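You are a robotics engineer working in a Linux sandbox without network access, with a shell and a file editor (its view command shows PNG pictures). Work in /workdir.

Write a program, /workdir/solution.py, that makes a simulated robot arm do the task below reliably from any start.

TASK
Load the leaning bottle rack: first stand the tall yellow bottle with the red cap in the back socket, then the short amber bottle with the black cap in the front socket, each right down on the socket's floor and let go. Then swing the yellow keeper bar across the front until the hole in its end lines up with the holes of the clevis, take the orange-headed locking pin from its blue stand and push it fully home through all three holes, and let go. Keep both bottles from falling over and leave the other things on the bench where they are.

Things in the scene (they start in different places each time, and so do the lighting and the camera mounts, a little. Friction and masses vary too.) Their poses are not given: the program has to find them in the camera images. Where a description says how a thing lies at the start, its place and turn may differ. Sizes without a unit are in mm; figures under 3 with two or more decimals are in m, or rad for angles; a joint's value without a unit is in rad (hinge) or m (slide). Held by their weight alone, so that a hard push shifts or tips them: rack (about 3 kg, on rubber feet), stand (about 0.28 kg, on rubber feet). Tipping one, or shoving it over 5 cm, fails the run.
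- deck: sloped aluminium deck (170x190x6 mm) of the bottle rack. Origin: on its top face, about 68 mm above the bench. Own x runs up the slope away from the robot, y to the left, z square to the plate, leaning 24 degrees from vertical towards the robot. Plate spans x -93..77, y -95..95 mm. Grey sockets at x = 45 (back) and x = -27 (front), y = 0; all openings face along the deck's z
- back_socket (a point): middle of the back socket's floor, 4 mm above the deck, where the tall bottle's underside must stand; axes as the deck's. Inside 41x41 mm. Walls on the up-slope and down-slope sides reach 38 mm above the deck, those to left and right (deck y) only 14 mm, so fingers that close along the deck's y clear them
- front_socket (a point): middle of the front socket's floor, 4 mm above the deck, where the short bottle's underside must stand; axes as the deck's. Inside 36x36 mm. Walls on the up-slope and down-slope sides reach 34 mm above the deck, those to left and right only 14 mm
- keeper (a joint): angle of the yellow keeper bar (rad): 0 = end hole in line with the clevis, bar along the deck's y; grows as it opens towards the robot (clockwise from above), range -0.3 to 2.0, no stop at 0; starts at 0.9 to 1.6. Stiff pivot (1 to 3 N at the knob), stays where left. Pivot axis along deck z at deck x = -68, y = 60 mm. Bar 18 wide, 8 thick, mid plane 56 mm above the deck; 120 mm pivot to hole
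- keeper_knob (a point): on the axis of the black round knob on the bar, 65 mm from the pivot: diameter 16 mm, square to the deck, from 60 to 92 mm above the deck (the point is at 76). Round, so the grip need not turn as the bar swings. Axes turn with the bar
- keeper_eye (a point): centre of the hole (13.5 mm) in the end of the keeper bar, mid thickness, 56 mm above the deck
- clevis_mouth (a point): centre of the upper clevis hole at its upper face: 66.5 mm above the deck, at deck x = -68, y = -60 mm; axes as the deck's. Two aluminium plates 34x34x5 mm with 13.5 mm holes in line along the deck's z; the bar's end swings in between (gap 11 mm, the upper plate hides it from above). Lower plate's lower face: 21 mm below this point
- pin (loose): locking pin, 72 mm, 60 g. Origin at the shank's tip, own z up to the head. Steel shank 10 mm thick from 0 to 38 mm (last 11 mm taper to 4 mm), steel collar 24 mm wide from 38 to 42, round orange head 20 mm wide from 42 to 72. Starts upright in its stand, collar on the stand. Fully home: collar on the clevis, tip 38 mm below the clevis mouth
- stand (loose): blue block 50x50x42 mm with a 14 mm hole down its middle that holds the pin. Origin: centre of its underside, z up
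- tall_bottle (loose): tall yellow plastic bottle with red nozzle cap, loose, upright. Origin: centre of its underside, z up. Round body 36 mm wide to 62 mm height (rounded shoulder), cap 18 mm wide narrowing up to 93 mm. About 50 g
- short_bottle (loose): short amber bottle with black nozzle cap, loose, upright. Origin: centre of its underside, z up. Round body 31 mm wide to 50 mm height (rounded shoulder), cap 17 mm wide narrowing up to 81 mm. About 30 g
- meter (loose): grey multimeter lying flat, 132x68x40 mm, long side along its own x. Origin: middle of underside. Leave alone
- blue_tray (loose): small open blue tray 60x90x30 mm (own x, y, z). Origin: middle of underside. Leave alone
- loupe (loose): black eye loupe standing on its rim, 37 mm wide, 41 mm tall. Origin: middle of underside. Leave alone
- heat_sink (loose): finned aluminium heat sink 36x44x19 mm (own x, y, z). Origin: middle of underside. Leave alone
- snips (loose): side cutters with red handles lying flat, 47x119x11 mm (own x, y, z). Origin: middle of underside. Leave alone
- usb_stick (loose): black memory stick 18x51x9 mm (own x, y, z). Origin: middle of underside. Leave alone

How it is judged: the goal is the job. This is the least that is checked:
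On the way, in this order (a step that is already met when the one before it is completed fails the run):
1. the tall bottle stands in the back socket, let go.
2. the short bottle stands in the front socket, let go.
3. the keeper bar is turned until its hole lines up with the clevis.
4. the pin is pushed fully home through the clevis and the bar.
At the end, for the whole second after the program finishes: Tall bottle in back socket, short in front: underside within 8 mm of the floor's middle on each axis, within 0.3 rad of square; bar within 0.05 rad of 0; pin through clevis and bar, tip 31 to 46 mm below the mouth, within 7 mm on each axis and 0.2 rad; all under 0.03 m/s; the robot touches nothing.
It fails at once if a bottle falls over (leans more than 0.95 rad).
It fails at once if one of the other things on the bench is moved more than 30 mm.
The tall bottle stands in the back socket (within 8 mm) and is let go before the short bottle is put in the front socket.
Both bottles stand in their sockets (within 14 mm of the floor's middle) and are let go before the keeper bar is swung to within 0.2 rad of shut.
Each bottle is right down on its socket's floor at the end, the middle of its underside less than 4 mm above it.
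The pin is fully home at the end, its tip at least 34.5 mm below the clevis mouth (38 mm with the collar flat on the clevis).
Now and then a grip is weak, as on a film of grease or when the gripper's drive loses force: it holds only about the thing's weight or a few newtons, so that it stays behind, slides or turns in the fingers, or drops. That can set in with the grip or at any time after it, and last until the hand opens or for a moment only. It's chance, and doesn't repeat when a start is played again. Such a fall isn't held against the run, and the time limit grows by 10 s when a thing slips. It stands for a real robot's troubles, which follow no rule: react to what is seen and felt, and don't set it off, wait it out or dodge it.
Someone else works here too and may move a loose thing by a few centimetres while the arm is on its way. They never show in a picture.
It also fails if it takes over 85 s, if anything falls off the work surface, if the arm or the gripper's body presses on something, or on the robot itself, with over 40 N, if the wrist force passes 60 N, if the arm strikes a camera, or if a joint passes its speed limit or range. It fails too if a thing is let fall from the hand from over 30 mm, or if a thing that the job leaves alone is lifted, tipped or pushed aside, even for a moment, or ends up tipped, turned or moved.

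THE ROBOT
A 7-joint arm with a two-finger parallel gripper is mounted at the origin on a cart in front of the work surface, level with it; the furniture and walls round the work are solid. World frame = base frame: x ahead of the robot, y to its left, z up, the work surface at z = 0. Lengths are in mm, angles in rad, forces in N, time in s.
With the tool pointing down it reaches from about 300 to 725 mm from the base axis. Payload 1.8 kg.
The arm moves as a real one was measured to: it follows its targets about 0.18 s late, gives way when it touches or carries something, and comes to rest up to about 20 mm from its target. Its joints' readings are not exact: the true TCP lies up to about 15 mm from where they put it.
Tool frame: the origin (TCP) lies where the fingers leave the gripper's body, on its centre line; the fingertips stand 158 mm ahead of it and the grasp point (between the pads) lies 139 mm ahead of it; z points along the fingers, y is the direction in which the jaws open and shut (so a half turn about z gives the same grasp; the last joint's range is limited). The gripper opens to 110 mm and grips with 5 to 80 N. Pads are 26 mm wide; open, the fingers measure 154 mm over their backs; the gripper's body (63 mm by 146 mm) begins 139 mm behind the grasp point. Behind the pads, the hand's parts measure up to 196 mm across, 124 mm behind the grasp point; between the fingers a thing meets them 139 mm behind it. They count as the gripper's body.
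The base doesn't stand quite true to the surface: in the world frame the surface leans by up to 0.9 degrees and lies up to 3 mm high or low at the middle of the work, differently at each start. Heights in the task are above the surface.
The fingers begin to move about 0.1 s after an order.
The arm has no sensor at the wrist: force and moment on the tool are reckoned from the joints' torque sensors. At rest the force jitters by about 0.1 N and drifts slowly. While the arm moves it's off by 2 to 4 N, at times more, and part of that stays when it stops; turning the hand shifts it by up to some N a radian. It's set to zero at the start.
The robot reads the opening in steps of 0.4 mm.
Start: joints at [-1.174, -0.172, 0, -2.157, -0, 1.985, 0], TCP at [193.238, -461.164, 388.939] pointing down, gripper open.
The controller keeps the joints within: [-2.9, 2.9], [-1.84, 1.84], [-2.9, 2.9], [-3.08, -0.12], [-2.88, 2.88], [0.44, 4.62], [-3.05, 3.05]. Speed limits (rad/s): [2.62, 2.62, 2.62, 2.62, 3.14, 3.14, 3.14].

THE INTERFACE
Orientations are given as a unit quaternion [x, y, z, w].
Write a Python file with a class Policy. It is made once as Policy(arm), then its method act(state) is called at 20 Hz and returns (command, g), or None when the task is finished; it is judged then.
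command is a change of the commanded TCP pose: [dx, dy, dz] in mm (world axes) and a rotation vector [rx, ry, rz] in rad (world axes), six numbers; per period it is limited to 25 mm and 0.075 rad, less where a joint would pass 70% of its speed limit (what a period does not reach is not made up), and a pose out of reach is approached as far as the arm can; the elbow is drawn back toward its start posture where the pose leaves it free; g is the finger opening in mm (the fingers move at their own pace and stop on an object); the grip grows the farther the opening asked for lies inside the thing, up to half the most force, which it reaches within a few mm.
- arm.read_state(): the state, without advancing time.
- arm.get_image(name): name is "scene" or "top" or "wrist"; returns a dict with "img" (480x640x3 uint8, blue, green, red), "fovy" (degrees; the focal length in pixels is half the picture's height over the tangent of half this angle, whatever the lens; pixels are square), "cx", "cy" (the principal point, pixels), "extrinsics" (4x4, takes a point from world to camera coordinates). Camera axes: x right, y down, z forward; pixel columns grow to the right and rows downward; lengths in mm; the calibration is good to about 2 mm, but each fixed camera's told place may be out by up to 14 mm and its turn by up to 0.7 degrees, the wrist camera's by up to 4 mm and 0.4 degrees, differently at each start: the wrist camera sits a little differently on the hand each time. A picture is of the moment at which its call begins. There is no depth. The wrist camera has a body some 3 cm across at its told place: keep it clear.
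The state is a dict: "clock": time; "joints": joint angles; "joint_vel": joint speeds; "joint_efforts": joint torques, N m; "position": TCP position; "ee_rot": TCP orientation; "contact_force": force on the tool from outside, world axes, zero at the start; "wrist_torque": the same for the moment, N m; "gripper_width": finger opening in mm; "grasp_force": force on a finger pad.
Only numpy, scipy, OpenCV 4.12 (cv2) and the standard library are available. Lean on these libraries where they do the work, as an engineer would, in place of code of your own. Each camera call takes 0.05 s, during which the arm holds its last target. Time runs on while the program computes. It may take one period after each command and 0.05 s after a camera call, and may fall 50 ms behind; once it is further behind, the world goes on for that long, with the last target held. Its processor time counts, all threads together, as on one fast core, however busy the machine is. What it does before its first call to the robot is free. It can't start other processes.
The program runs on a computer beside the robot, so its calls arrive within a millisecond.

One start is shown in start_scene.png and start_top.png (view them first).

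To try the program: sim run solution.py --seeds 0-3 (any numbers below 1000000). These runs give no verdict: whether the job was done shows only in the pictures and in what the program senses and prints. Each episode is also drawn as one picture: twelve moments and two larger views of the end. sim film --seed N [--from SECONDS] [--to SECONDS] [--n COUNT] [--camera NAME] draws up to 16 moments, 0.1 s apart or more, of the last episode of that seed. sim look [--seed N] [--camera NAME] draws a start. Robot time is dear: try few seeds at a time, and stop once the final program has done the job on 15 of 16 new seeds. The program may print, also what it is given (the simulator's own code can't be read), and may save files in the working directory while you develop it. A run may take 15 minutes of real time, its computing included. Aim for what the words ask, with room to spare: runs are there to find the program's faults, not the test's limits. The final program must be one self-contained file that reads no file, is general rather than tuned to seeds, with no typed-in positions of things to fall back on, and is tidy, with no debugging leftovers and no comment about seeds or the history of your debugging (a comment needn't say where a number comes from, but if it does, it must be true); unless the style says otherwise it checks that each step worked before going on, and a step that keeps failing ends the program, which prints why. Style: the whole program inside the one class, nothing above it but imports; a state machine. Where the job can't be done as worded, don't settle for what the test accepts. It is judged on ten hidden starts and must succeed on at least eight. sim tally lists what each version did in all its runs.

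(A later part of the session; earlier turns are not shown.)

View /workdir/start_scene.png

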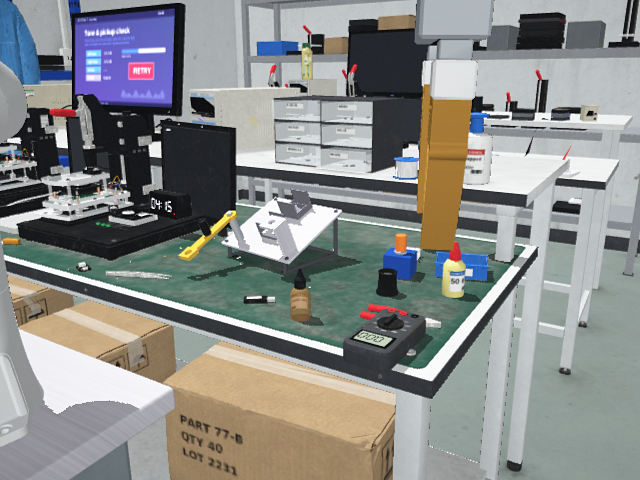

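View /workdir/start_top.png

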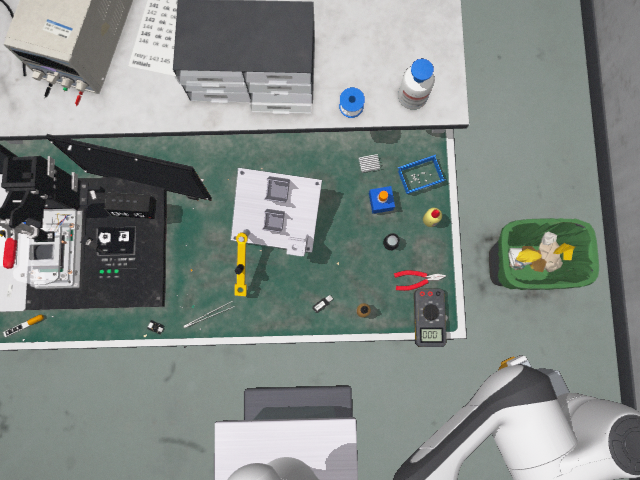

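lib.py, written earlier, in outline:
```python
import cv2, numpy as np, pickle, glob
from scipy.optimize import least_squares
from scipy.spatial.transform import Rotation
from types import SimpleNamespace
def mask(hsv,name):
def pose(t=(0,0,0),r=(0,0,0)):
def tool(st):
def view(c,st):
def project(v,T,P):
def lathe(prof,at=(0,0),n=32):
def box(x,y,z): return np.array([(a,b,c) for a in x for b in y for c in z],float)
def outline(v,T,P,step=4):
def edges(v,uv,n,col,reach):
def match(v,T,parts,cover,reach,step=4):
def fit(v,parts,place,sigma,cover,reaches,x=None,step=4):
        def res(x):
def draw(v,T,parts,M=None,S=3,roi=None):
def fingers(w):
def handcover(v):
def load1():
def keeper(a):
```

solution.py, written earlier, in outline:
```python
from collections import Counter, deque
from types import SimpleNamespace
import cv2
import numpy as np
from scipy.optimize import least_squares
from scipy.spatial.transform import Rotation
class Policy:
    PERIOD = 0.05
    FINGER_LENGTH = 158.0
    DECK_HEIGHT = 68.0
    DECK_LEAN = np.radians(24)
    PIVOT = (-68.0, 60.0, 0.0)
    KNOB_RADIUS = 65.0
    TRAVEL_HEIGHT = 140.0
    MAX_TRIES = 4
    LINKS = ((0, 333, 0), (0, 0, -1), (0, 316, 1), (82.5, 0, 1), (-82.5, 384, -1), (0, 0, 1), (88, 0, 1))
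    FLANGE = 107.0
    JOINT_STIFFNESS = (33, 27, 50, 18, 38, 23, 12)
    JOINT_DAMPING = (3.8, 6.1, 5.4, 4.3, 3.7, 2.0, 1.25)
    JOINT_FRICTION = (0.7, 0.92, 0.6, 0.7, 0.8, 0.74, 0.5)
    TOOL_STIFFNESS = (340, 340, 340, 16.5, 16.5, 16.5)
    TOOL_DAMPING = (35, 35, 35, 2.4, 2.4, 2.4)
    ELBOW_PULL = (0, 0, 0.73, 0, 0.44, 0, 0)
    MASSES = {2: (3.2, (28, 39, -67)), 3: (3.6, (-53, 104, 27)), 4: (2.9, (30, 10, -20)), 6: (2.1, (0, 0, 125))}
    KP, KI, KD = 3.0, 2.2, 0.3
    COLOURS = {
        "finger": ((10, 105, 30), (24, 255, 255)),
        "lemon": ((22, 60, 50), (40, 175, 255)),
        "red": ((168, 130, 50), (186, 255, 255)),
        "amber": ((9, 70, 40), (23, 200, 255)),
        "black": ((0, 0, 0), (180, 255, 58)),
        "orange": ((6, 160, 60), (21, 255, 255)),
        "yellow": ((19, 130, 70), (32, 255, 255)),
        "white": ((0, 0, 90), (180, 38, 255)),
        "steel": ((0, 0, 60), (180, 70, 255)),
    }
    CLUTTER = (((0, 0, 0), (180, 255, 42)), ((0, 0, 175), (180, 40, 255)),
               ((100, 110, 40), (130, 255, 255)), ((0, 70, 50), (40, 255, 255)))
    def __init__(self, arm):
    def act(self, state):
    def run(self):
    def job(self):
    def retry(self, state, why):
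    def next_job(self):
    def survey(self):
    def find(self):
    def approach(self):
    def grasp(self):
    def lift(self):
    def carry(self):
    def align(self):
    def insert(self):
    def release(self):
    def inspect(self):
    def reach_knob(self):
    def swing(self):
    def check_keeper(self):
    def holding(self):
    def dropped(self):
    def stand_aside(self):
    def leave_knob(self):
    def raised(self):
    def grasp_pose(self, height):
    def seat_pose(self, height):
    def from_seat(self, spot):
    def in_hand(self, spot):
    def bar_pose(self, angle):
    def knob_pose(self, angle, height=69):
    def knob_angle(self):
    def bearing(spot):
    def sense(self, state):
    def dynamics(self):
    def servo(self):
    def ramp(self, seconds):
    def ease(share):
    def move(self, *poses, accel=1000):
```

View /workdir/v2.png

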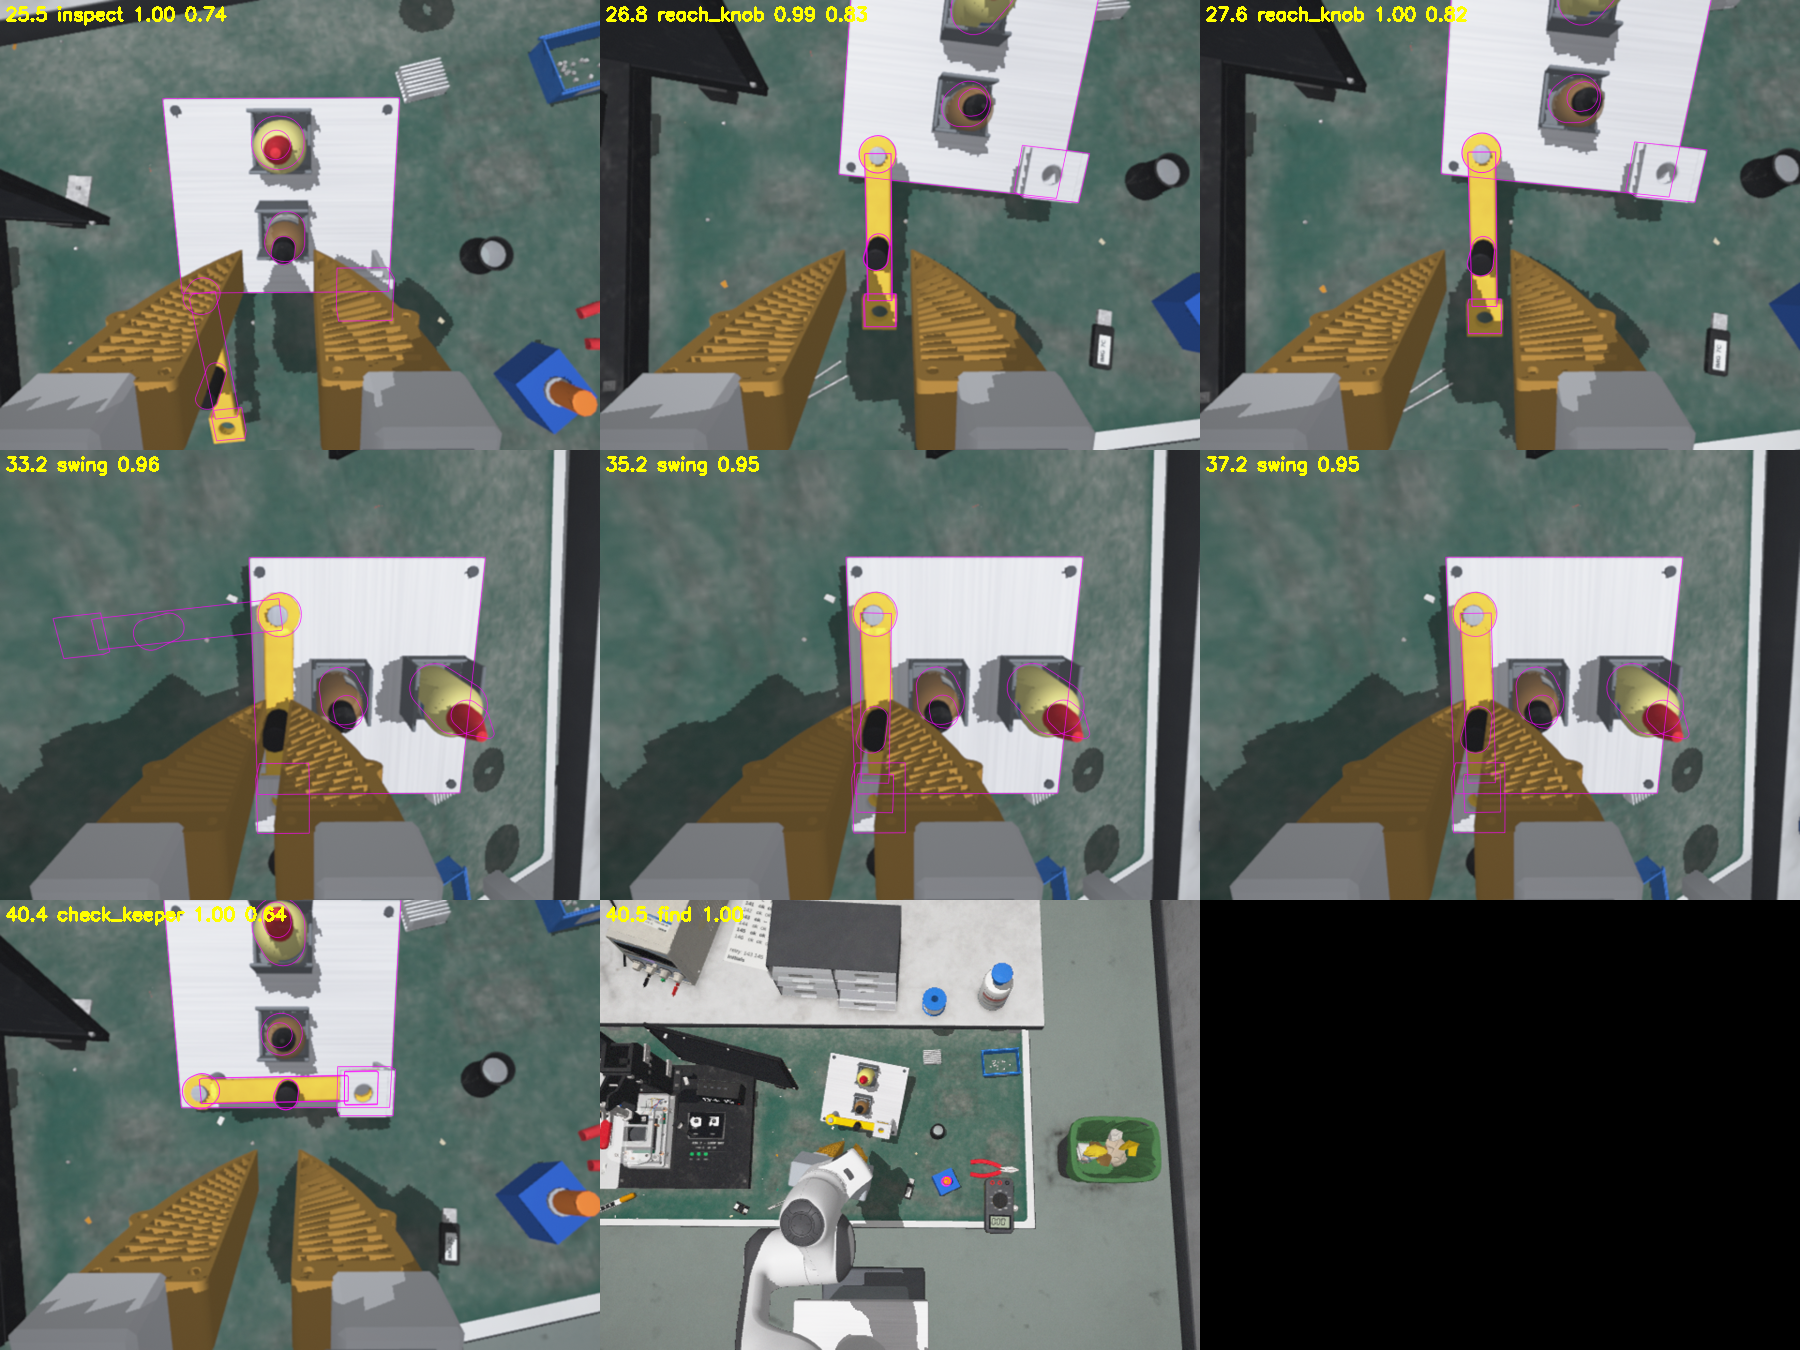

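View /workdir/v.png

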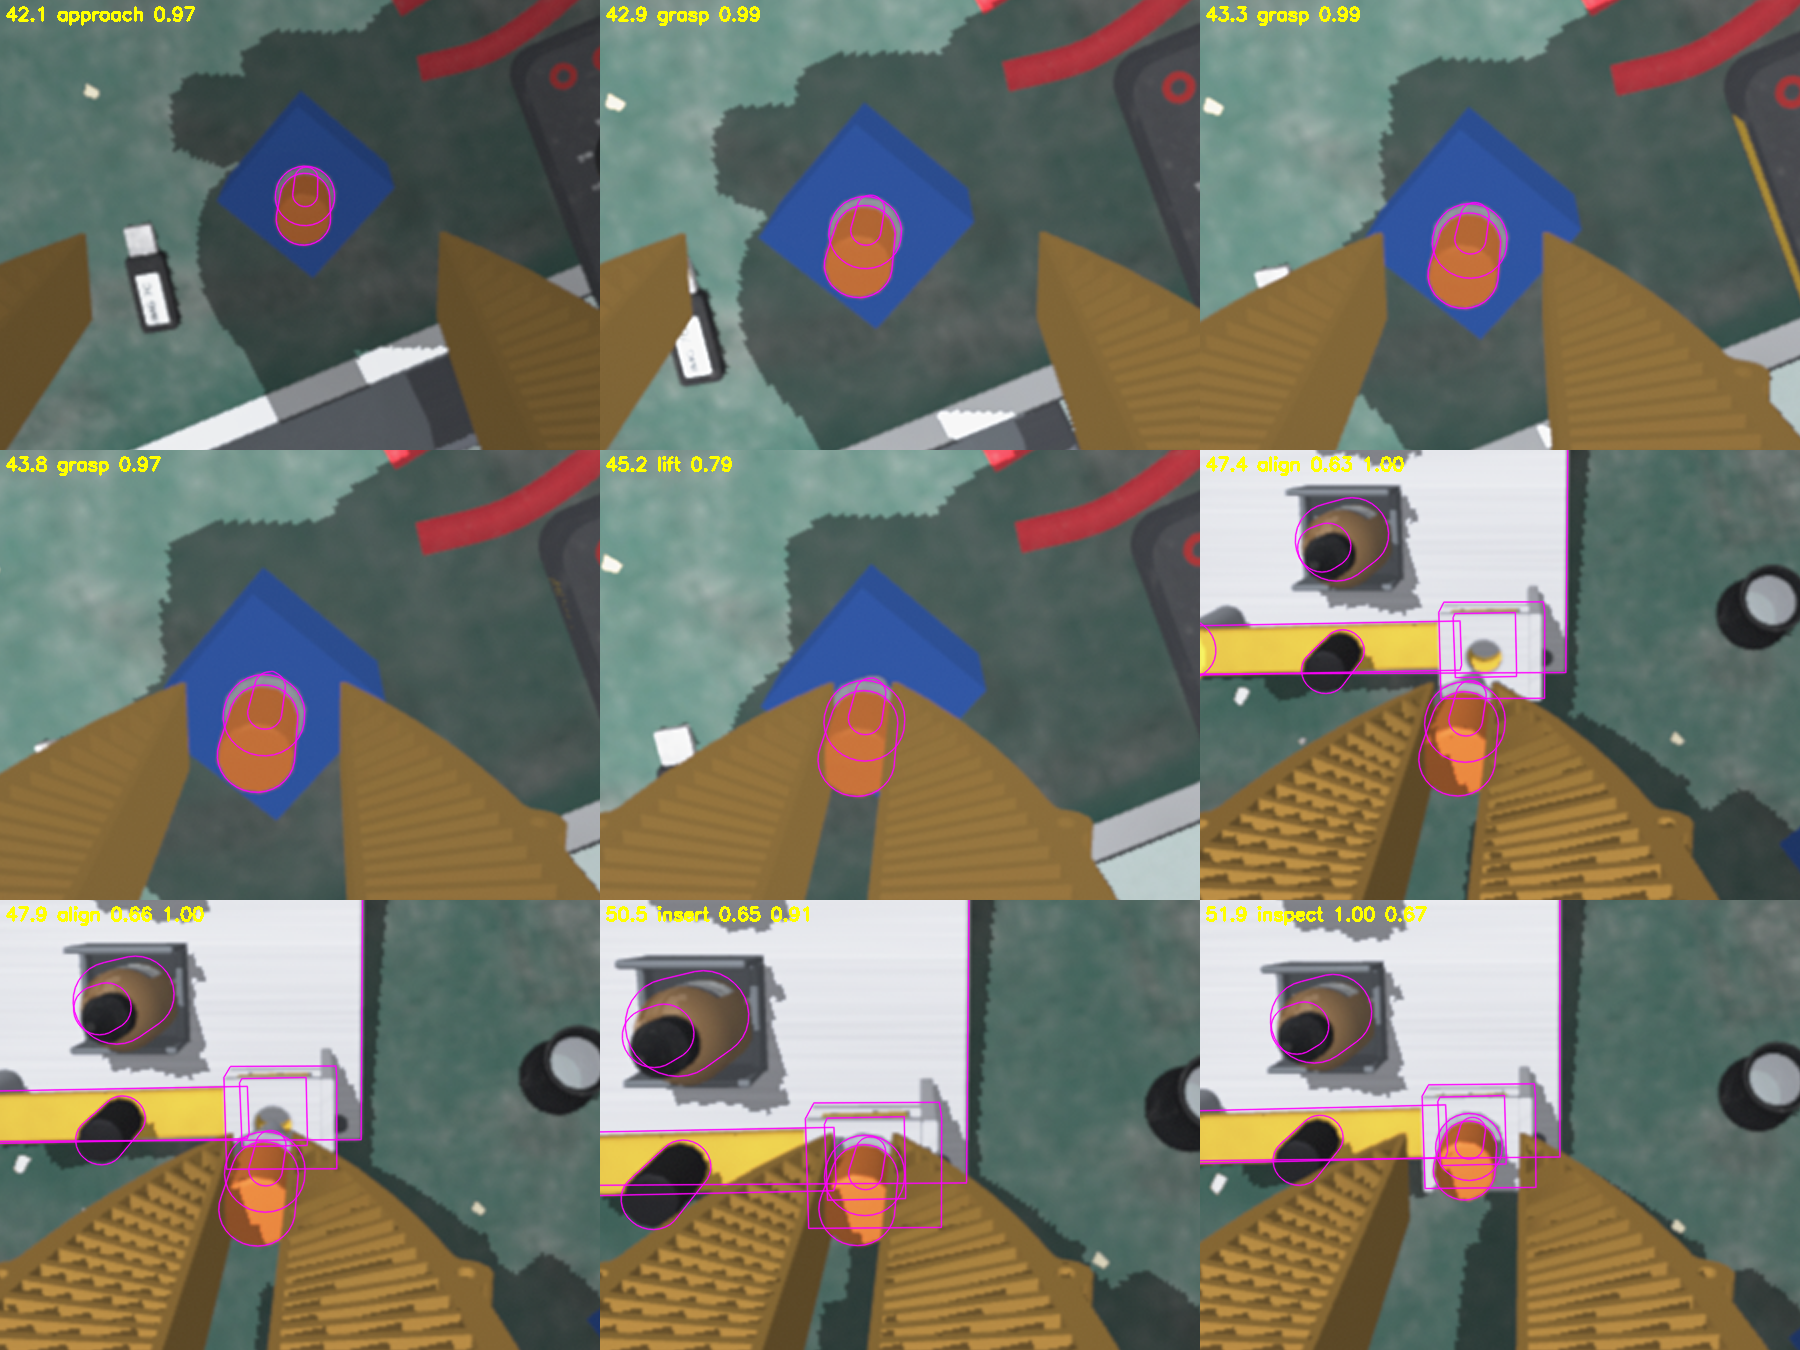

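```bash
cd /workdir; cat > zoom.py <<'E'
import sys,pickle,cv2,numpy as np
from solution import Policy
p=Policy(None);views,log,lines=pickle.load(open(f'd/r{sys.argv[1]}.pkl','rb'));t0,t1=float(sys.argv[2]),float(sys.argv[3])
ims=[]
for v in views:
    if t0<=v.t<=t1 and v.wrist and v.fits:
        S=6;im=cv2.resize(v.image,None,fx=S,fy=S,interpolation=cv2.INTER_CUBIC);raw=im.copy()
        sh,T,q=max([f for f in v.fits if len(f[0])<4 and f[0][0][1]!='finger'],key=lambda f:f[2])
        for P,c in sh: cv2.polylines(im,[np.round(((p.outline(v,T,P)[2]+.5)*S-.5)*16).astype(np.int32)],True,(255,0,255),1,cv2.LINE_AA,4)
        v.hidden=v.hidden0
        for e in p.match(v,T,sh,3,2)[2]: cv2.circle(im,tuple(((e+.5)*S).astype(int).tolist()),2,(0,255,0),-1)
        c=(p.project(v,T,np.array([[0,0,45.]]))[0]*S).astype(int)
        ims.append(np.vstack([i[c[1]-330:c[1]+390,c[0]-210:c[0]+210] for i in(raw,im)]))
cv2.imwrite('v.png',np.hstack(ims[:4]))
E
python3 zoom.py 0511 43.7 48
```

View /workdir/v.png

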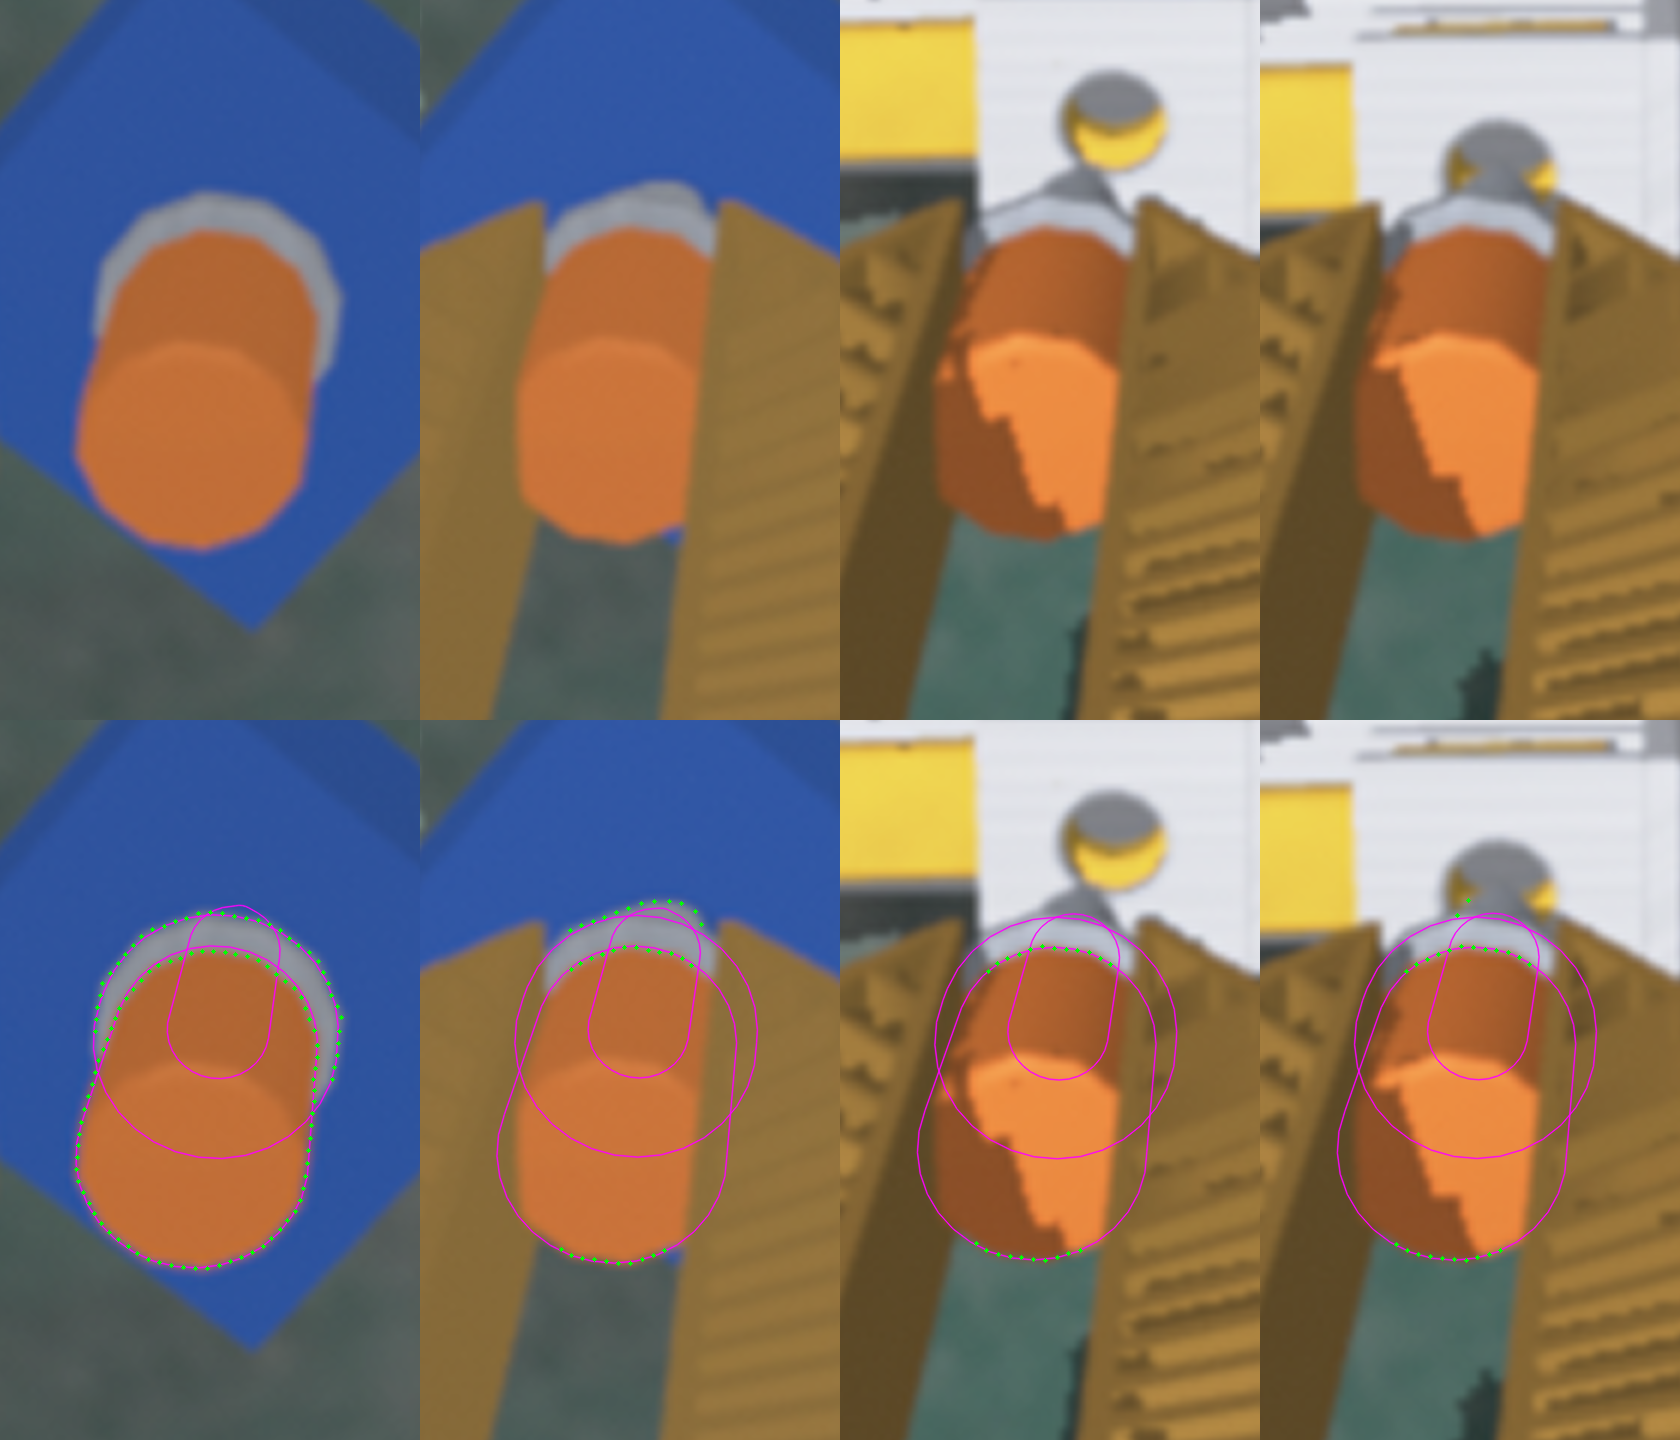

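```bash
cd /workdir; cat > pn.py <<'E'
import sys,pickle,cv2,numpy as np
from solution import Policy
import lib
np.set_printoptions(precision=2,suppress=True)
p=Policy(None);views,log,lines=pickle.load(open('d/r0511.pkl','rb'))
V=[(v,v.fits[-1][1][:3,3]) for v in views if v.job=='pin' and v.cur=='grasp']
l=lib.load1()
for i,pos in((6,[438,-205,6]),(3,[432,-209,6])):
    w=l[i];V.append((lib.SimpleNamespace(image=w.img,focal=w.f,centre=w.c,extrinsics=w.E,hidden0=lib.handcover(w)*(i==3)),np.array(pos,float)))
for r,zb,rc in[(9.85,42,11.8),(9.7,42,11.7),(9.6,42,11.7),(9.7,43,11.7),(9.7,44,11.7),(9.5,42,11.5)]:
    sh=[(p.lathe((r,zb),(r,72)),'orange'),(p.lathe((rc,38),(rc,42)),'steel')];print(r,zb,rc)
    for v,pos in V:
        v.hidden=v.hidden0;pl=lambda x:p.pose(pos+x[:3],(x[3],x[4],0))
        x,q=p.fit(v,sh,pl,(10,10,10,.05,.05),(10,5,2,2),spacing=2);P,n,e,_=p.match(v,pl(x),sh,2,2);m=((p.project(v,pl(x),P)-e)*n).sum(1)
        print('   ',pos+x[:3],np.degrees(x[3:]),round(q,2),'rms %.2f'%np.sqrt((m**2).mean()),'head %.2f collar %.2f'%(m[P[:,2]>=zb].mean(),m[P[:,2]<42].mean()))
E
python3 pn.py
```

```text
9.85 42 11.8
    [ 430.81 -207.73    6.32] [0.94 1.54] 1.0 rms 0.34 head 0.15 collar -0.23
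    [ 430.9  -207.6     6.21] [0.86 1.49] 0.99 rms 0.35 head 0.17 collar -0.26
    [ 430.86 -206.95    6.33] [1.07 1.69] 0.98 rms 0.40 head 0.18 collar -0.26
    [ 433.4  -210.58    6.02] [-3.7   1.64] 0.99 rms 0.28 head -0.04 collar 0.09
    [ 430.73 -209.45    8.28] [0.37 2.01] 0.99 rms 0.34 head 0.16 collar -0.23
9.7 42 11.7
    [ 431.45 -208.23    9.72] [1.18 1.88] 1.0 rms 0.30 head 0.12 collar -0.22
    [ 431.47 -208.03    9.22] [1.07 1.81] 0.99 rms 0.31 head 0.13 collar -0.24
    [ 431.46 -207.39    9.37] [1.35 2.09] 1.0 rms 0.36 head 0.17 collar -0.25
    [ 434.37 -209.     10.28] [-4.16  1.96] 0.98 rms 0.32 head -0.07 collar 0.11
    [ 431.51 -209.71   11.77] [0.54 2.38] 0.98 rms 0.30 head 0.13 collar -0.22
9.6 42 11.7
    [ 431.71 -208.43   11.54] [1.35 2.1 ] 0.98 rms 0.26 head 0.07 collar -0.16
    [ 431.73 -208.26   10.93] [1.19 2.03] 0.99 rms 0.29 head 0.06 collar -0.16
    [ 431.69 -207.53   11.13] [1.61 2.41] 0.99 rms 0.31 head 0.11 collar -0.21
    [ 434.94 -208.09   12.88] [-4.48  2.17] 0.96 rms 0.33 head -0.10 collar 0.21
    [ 431.82 -209.82   13.54] [0.63 2.61] 0.98 rms 0.26 head 0.07 collar -0.15
9.7 43 11.7
    [ 431.58 -208.34    9.57] [1.05 1.73] 1.0 rms 0.22 head 0.04 collar -0.15
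    [ 431.62 -208.13    9.48] [1.05 1.78] 0.99 rms 0.20 head 0.05 collar -0.17
    [ 431.57 -207.45    9.25] [1.28 1.96] 1.0 rms 0.25 head 0.06 collar -0.20
    [ 434.75 -208.45   10.67] [-3.89  1.77] 0.95 rms 0.40 head -0.12 collar 0.32
    [ 431.65 -209.73   11.65] [0.5  2.22] 0.98 rms 0.22 head 0.07 collar -0.15
9.7 44 11.7
    [ 431.8  -208.52    9.95] [0.99 1.67] 1.0 rms 0.17 head 0.00 collar -0.05
    [ 431.81 -208.28    9.65] [0.97 1.68] 0.99 rms 0.16 head -0.01 collar -0.05
    [ 431.78 -207.63    9.29] [1.14 1.81] 1.0 rms 0.19 head -0.01 collar -0.06
    [ 434.58 -208.65   11.5 ] [-4.42  2.14] 0.89 rms 0.54 head -0.26 collar 0.17
    [ 431.85 -209.84   11.61] [0.42 2.06] 0.99 rms 0.16 head 0.01 collar -0.04
9.5 42 11.5
    [ 432.43 -208.96   14.16] [1.41 2.19] 1.0 rms 0.29 head 0.11 collar -0.20
    [ 432.42 -208.73   13.51] [1.3  2.16] 0.99 rms 0.33 head 0.09 collar -0.23
    [ 432.39 -208.06   13.34] [1.65 2.5 ] 1.0 rms 0.35 head 0.14 collar -0.24
    [ 435.76 -206.8    15.74] [-4.59  2.25] 0.99 rms 0.31 head -0.07 collar 0.15
    [ 432.73 -210.14   16.44] [0.69 2.73] 0.98 rms 0.28 head 0.11 collar -0.21
```

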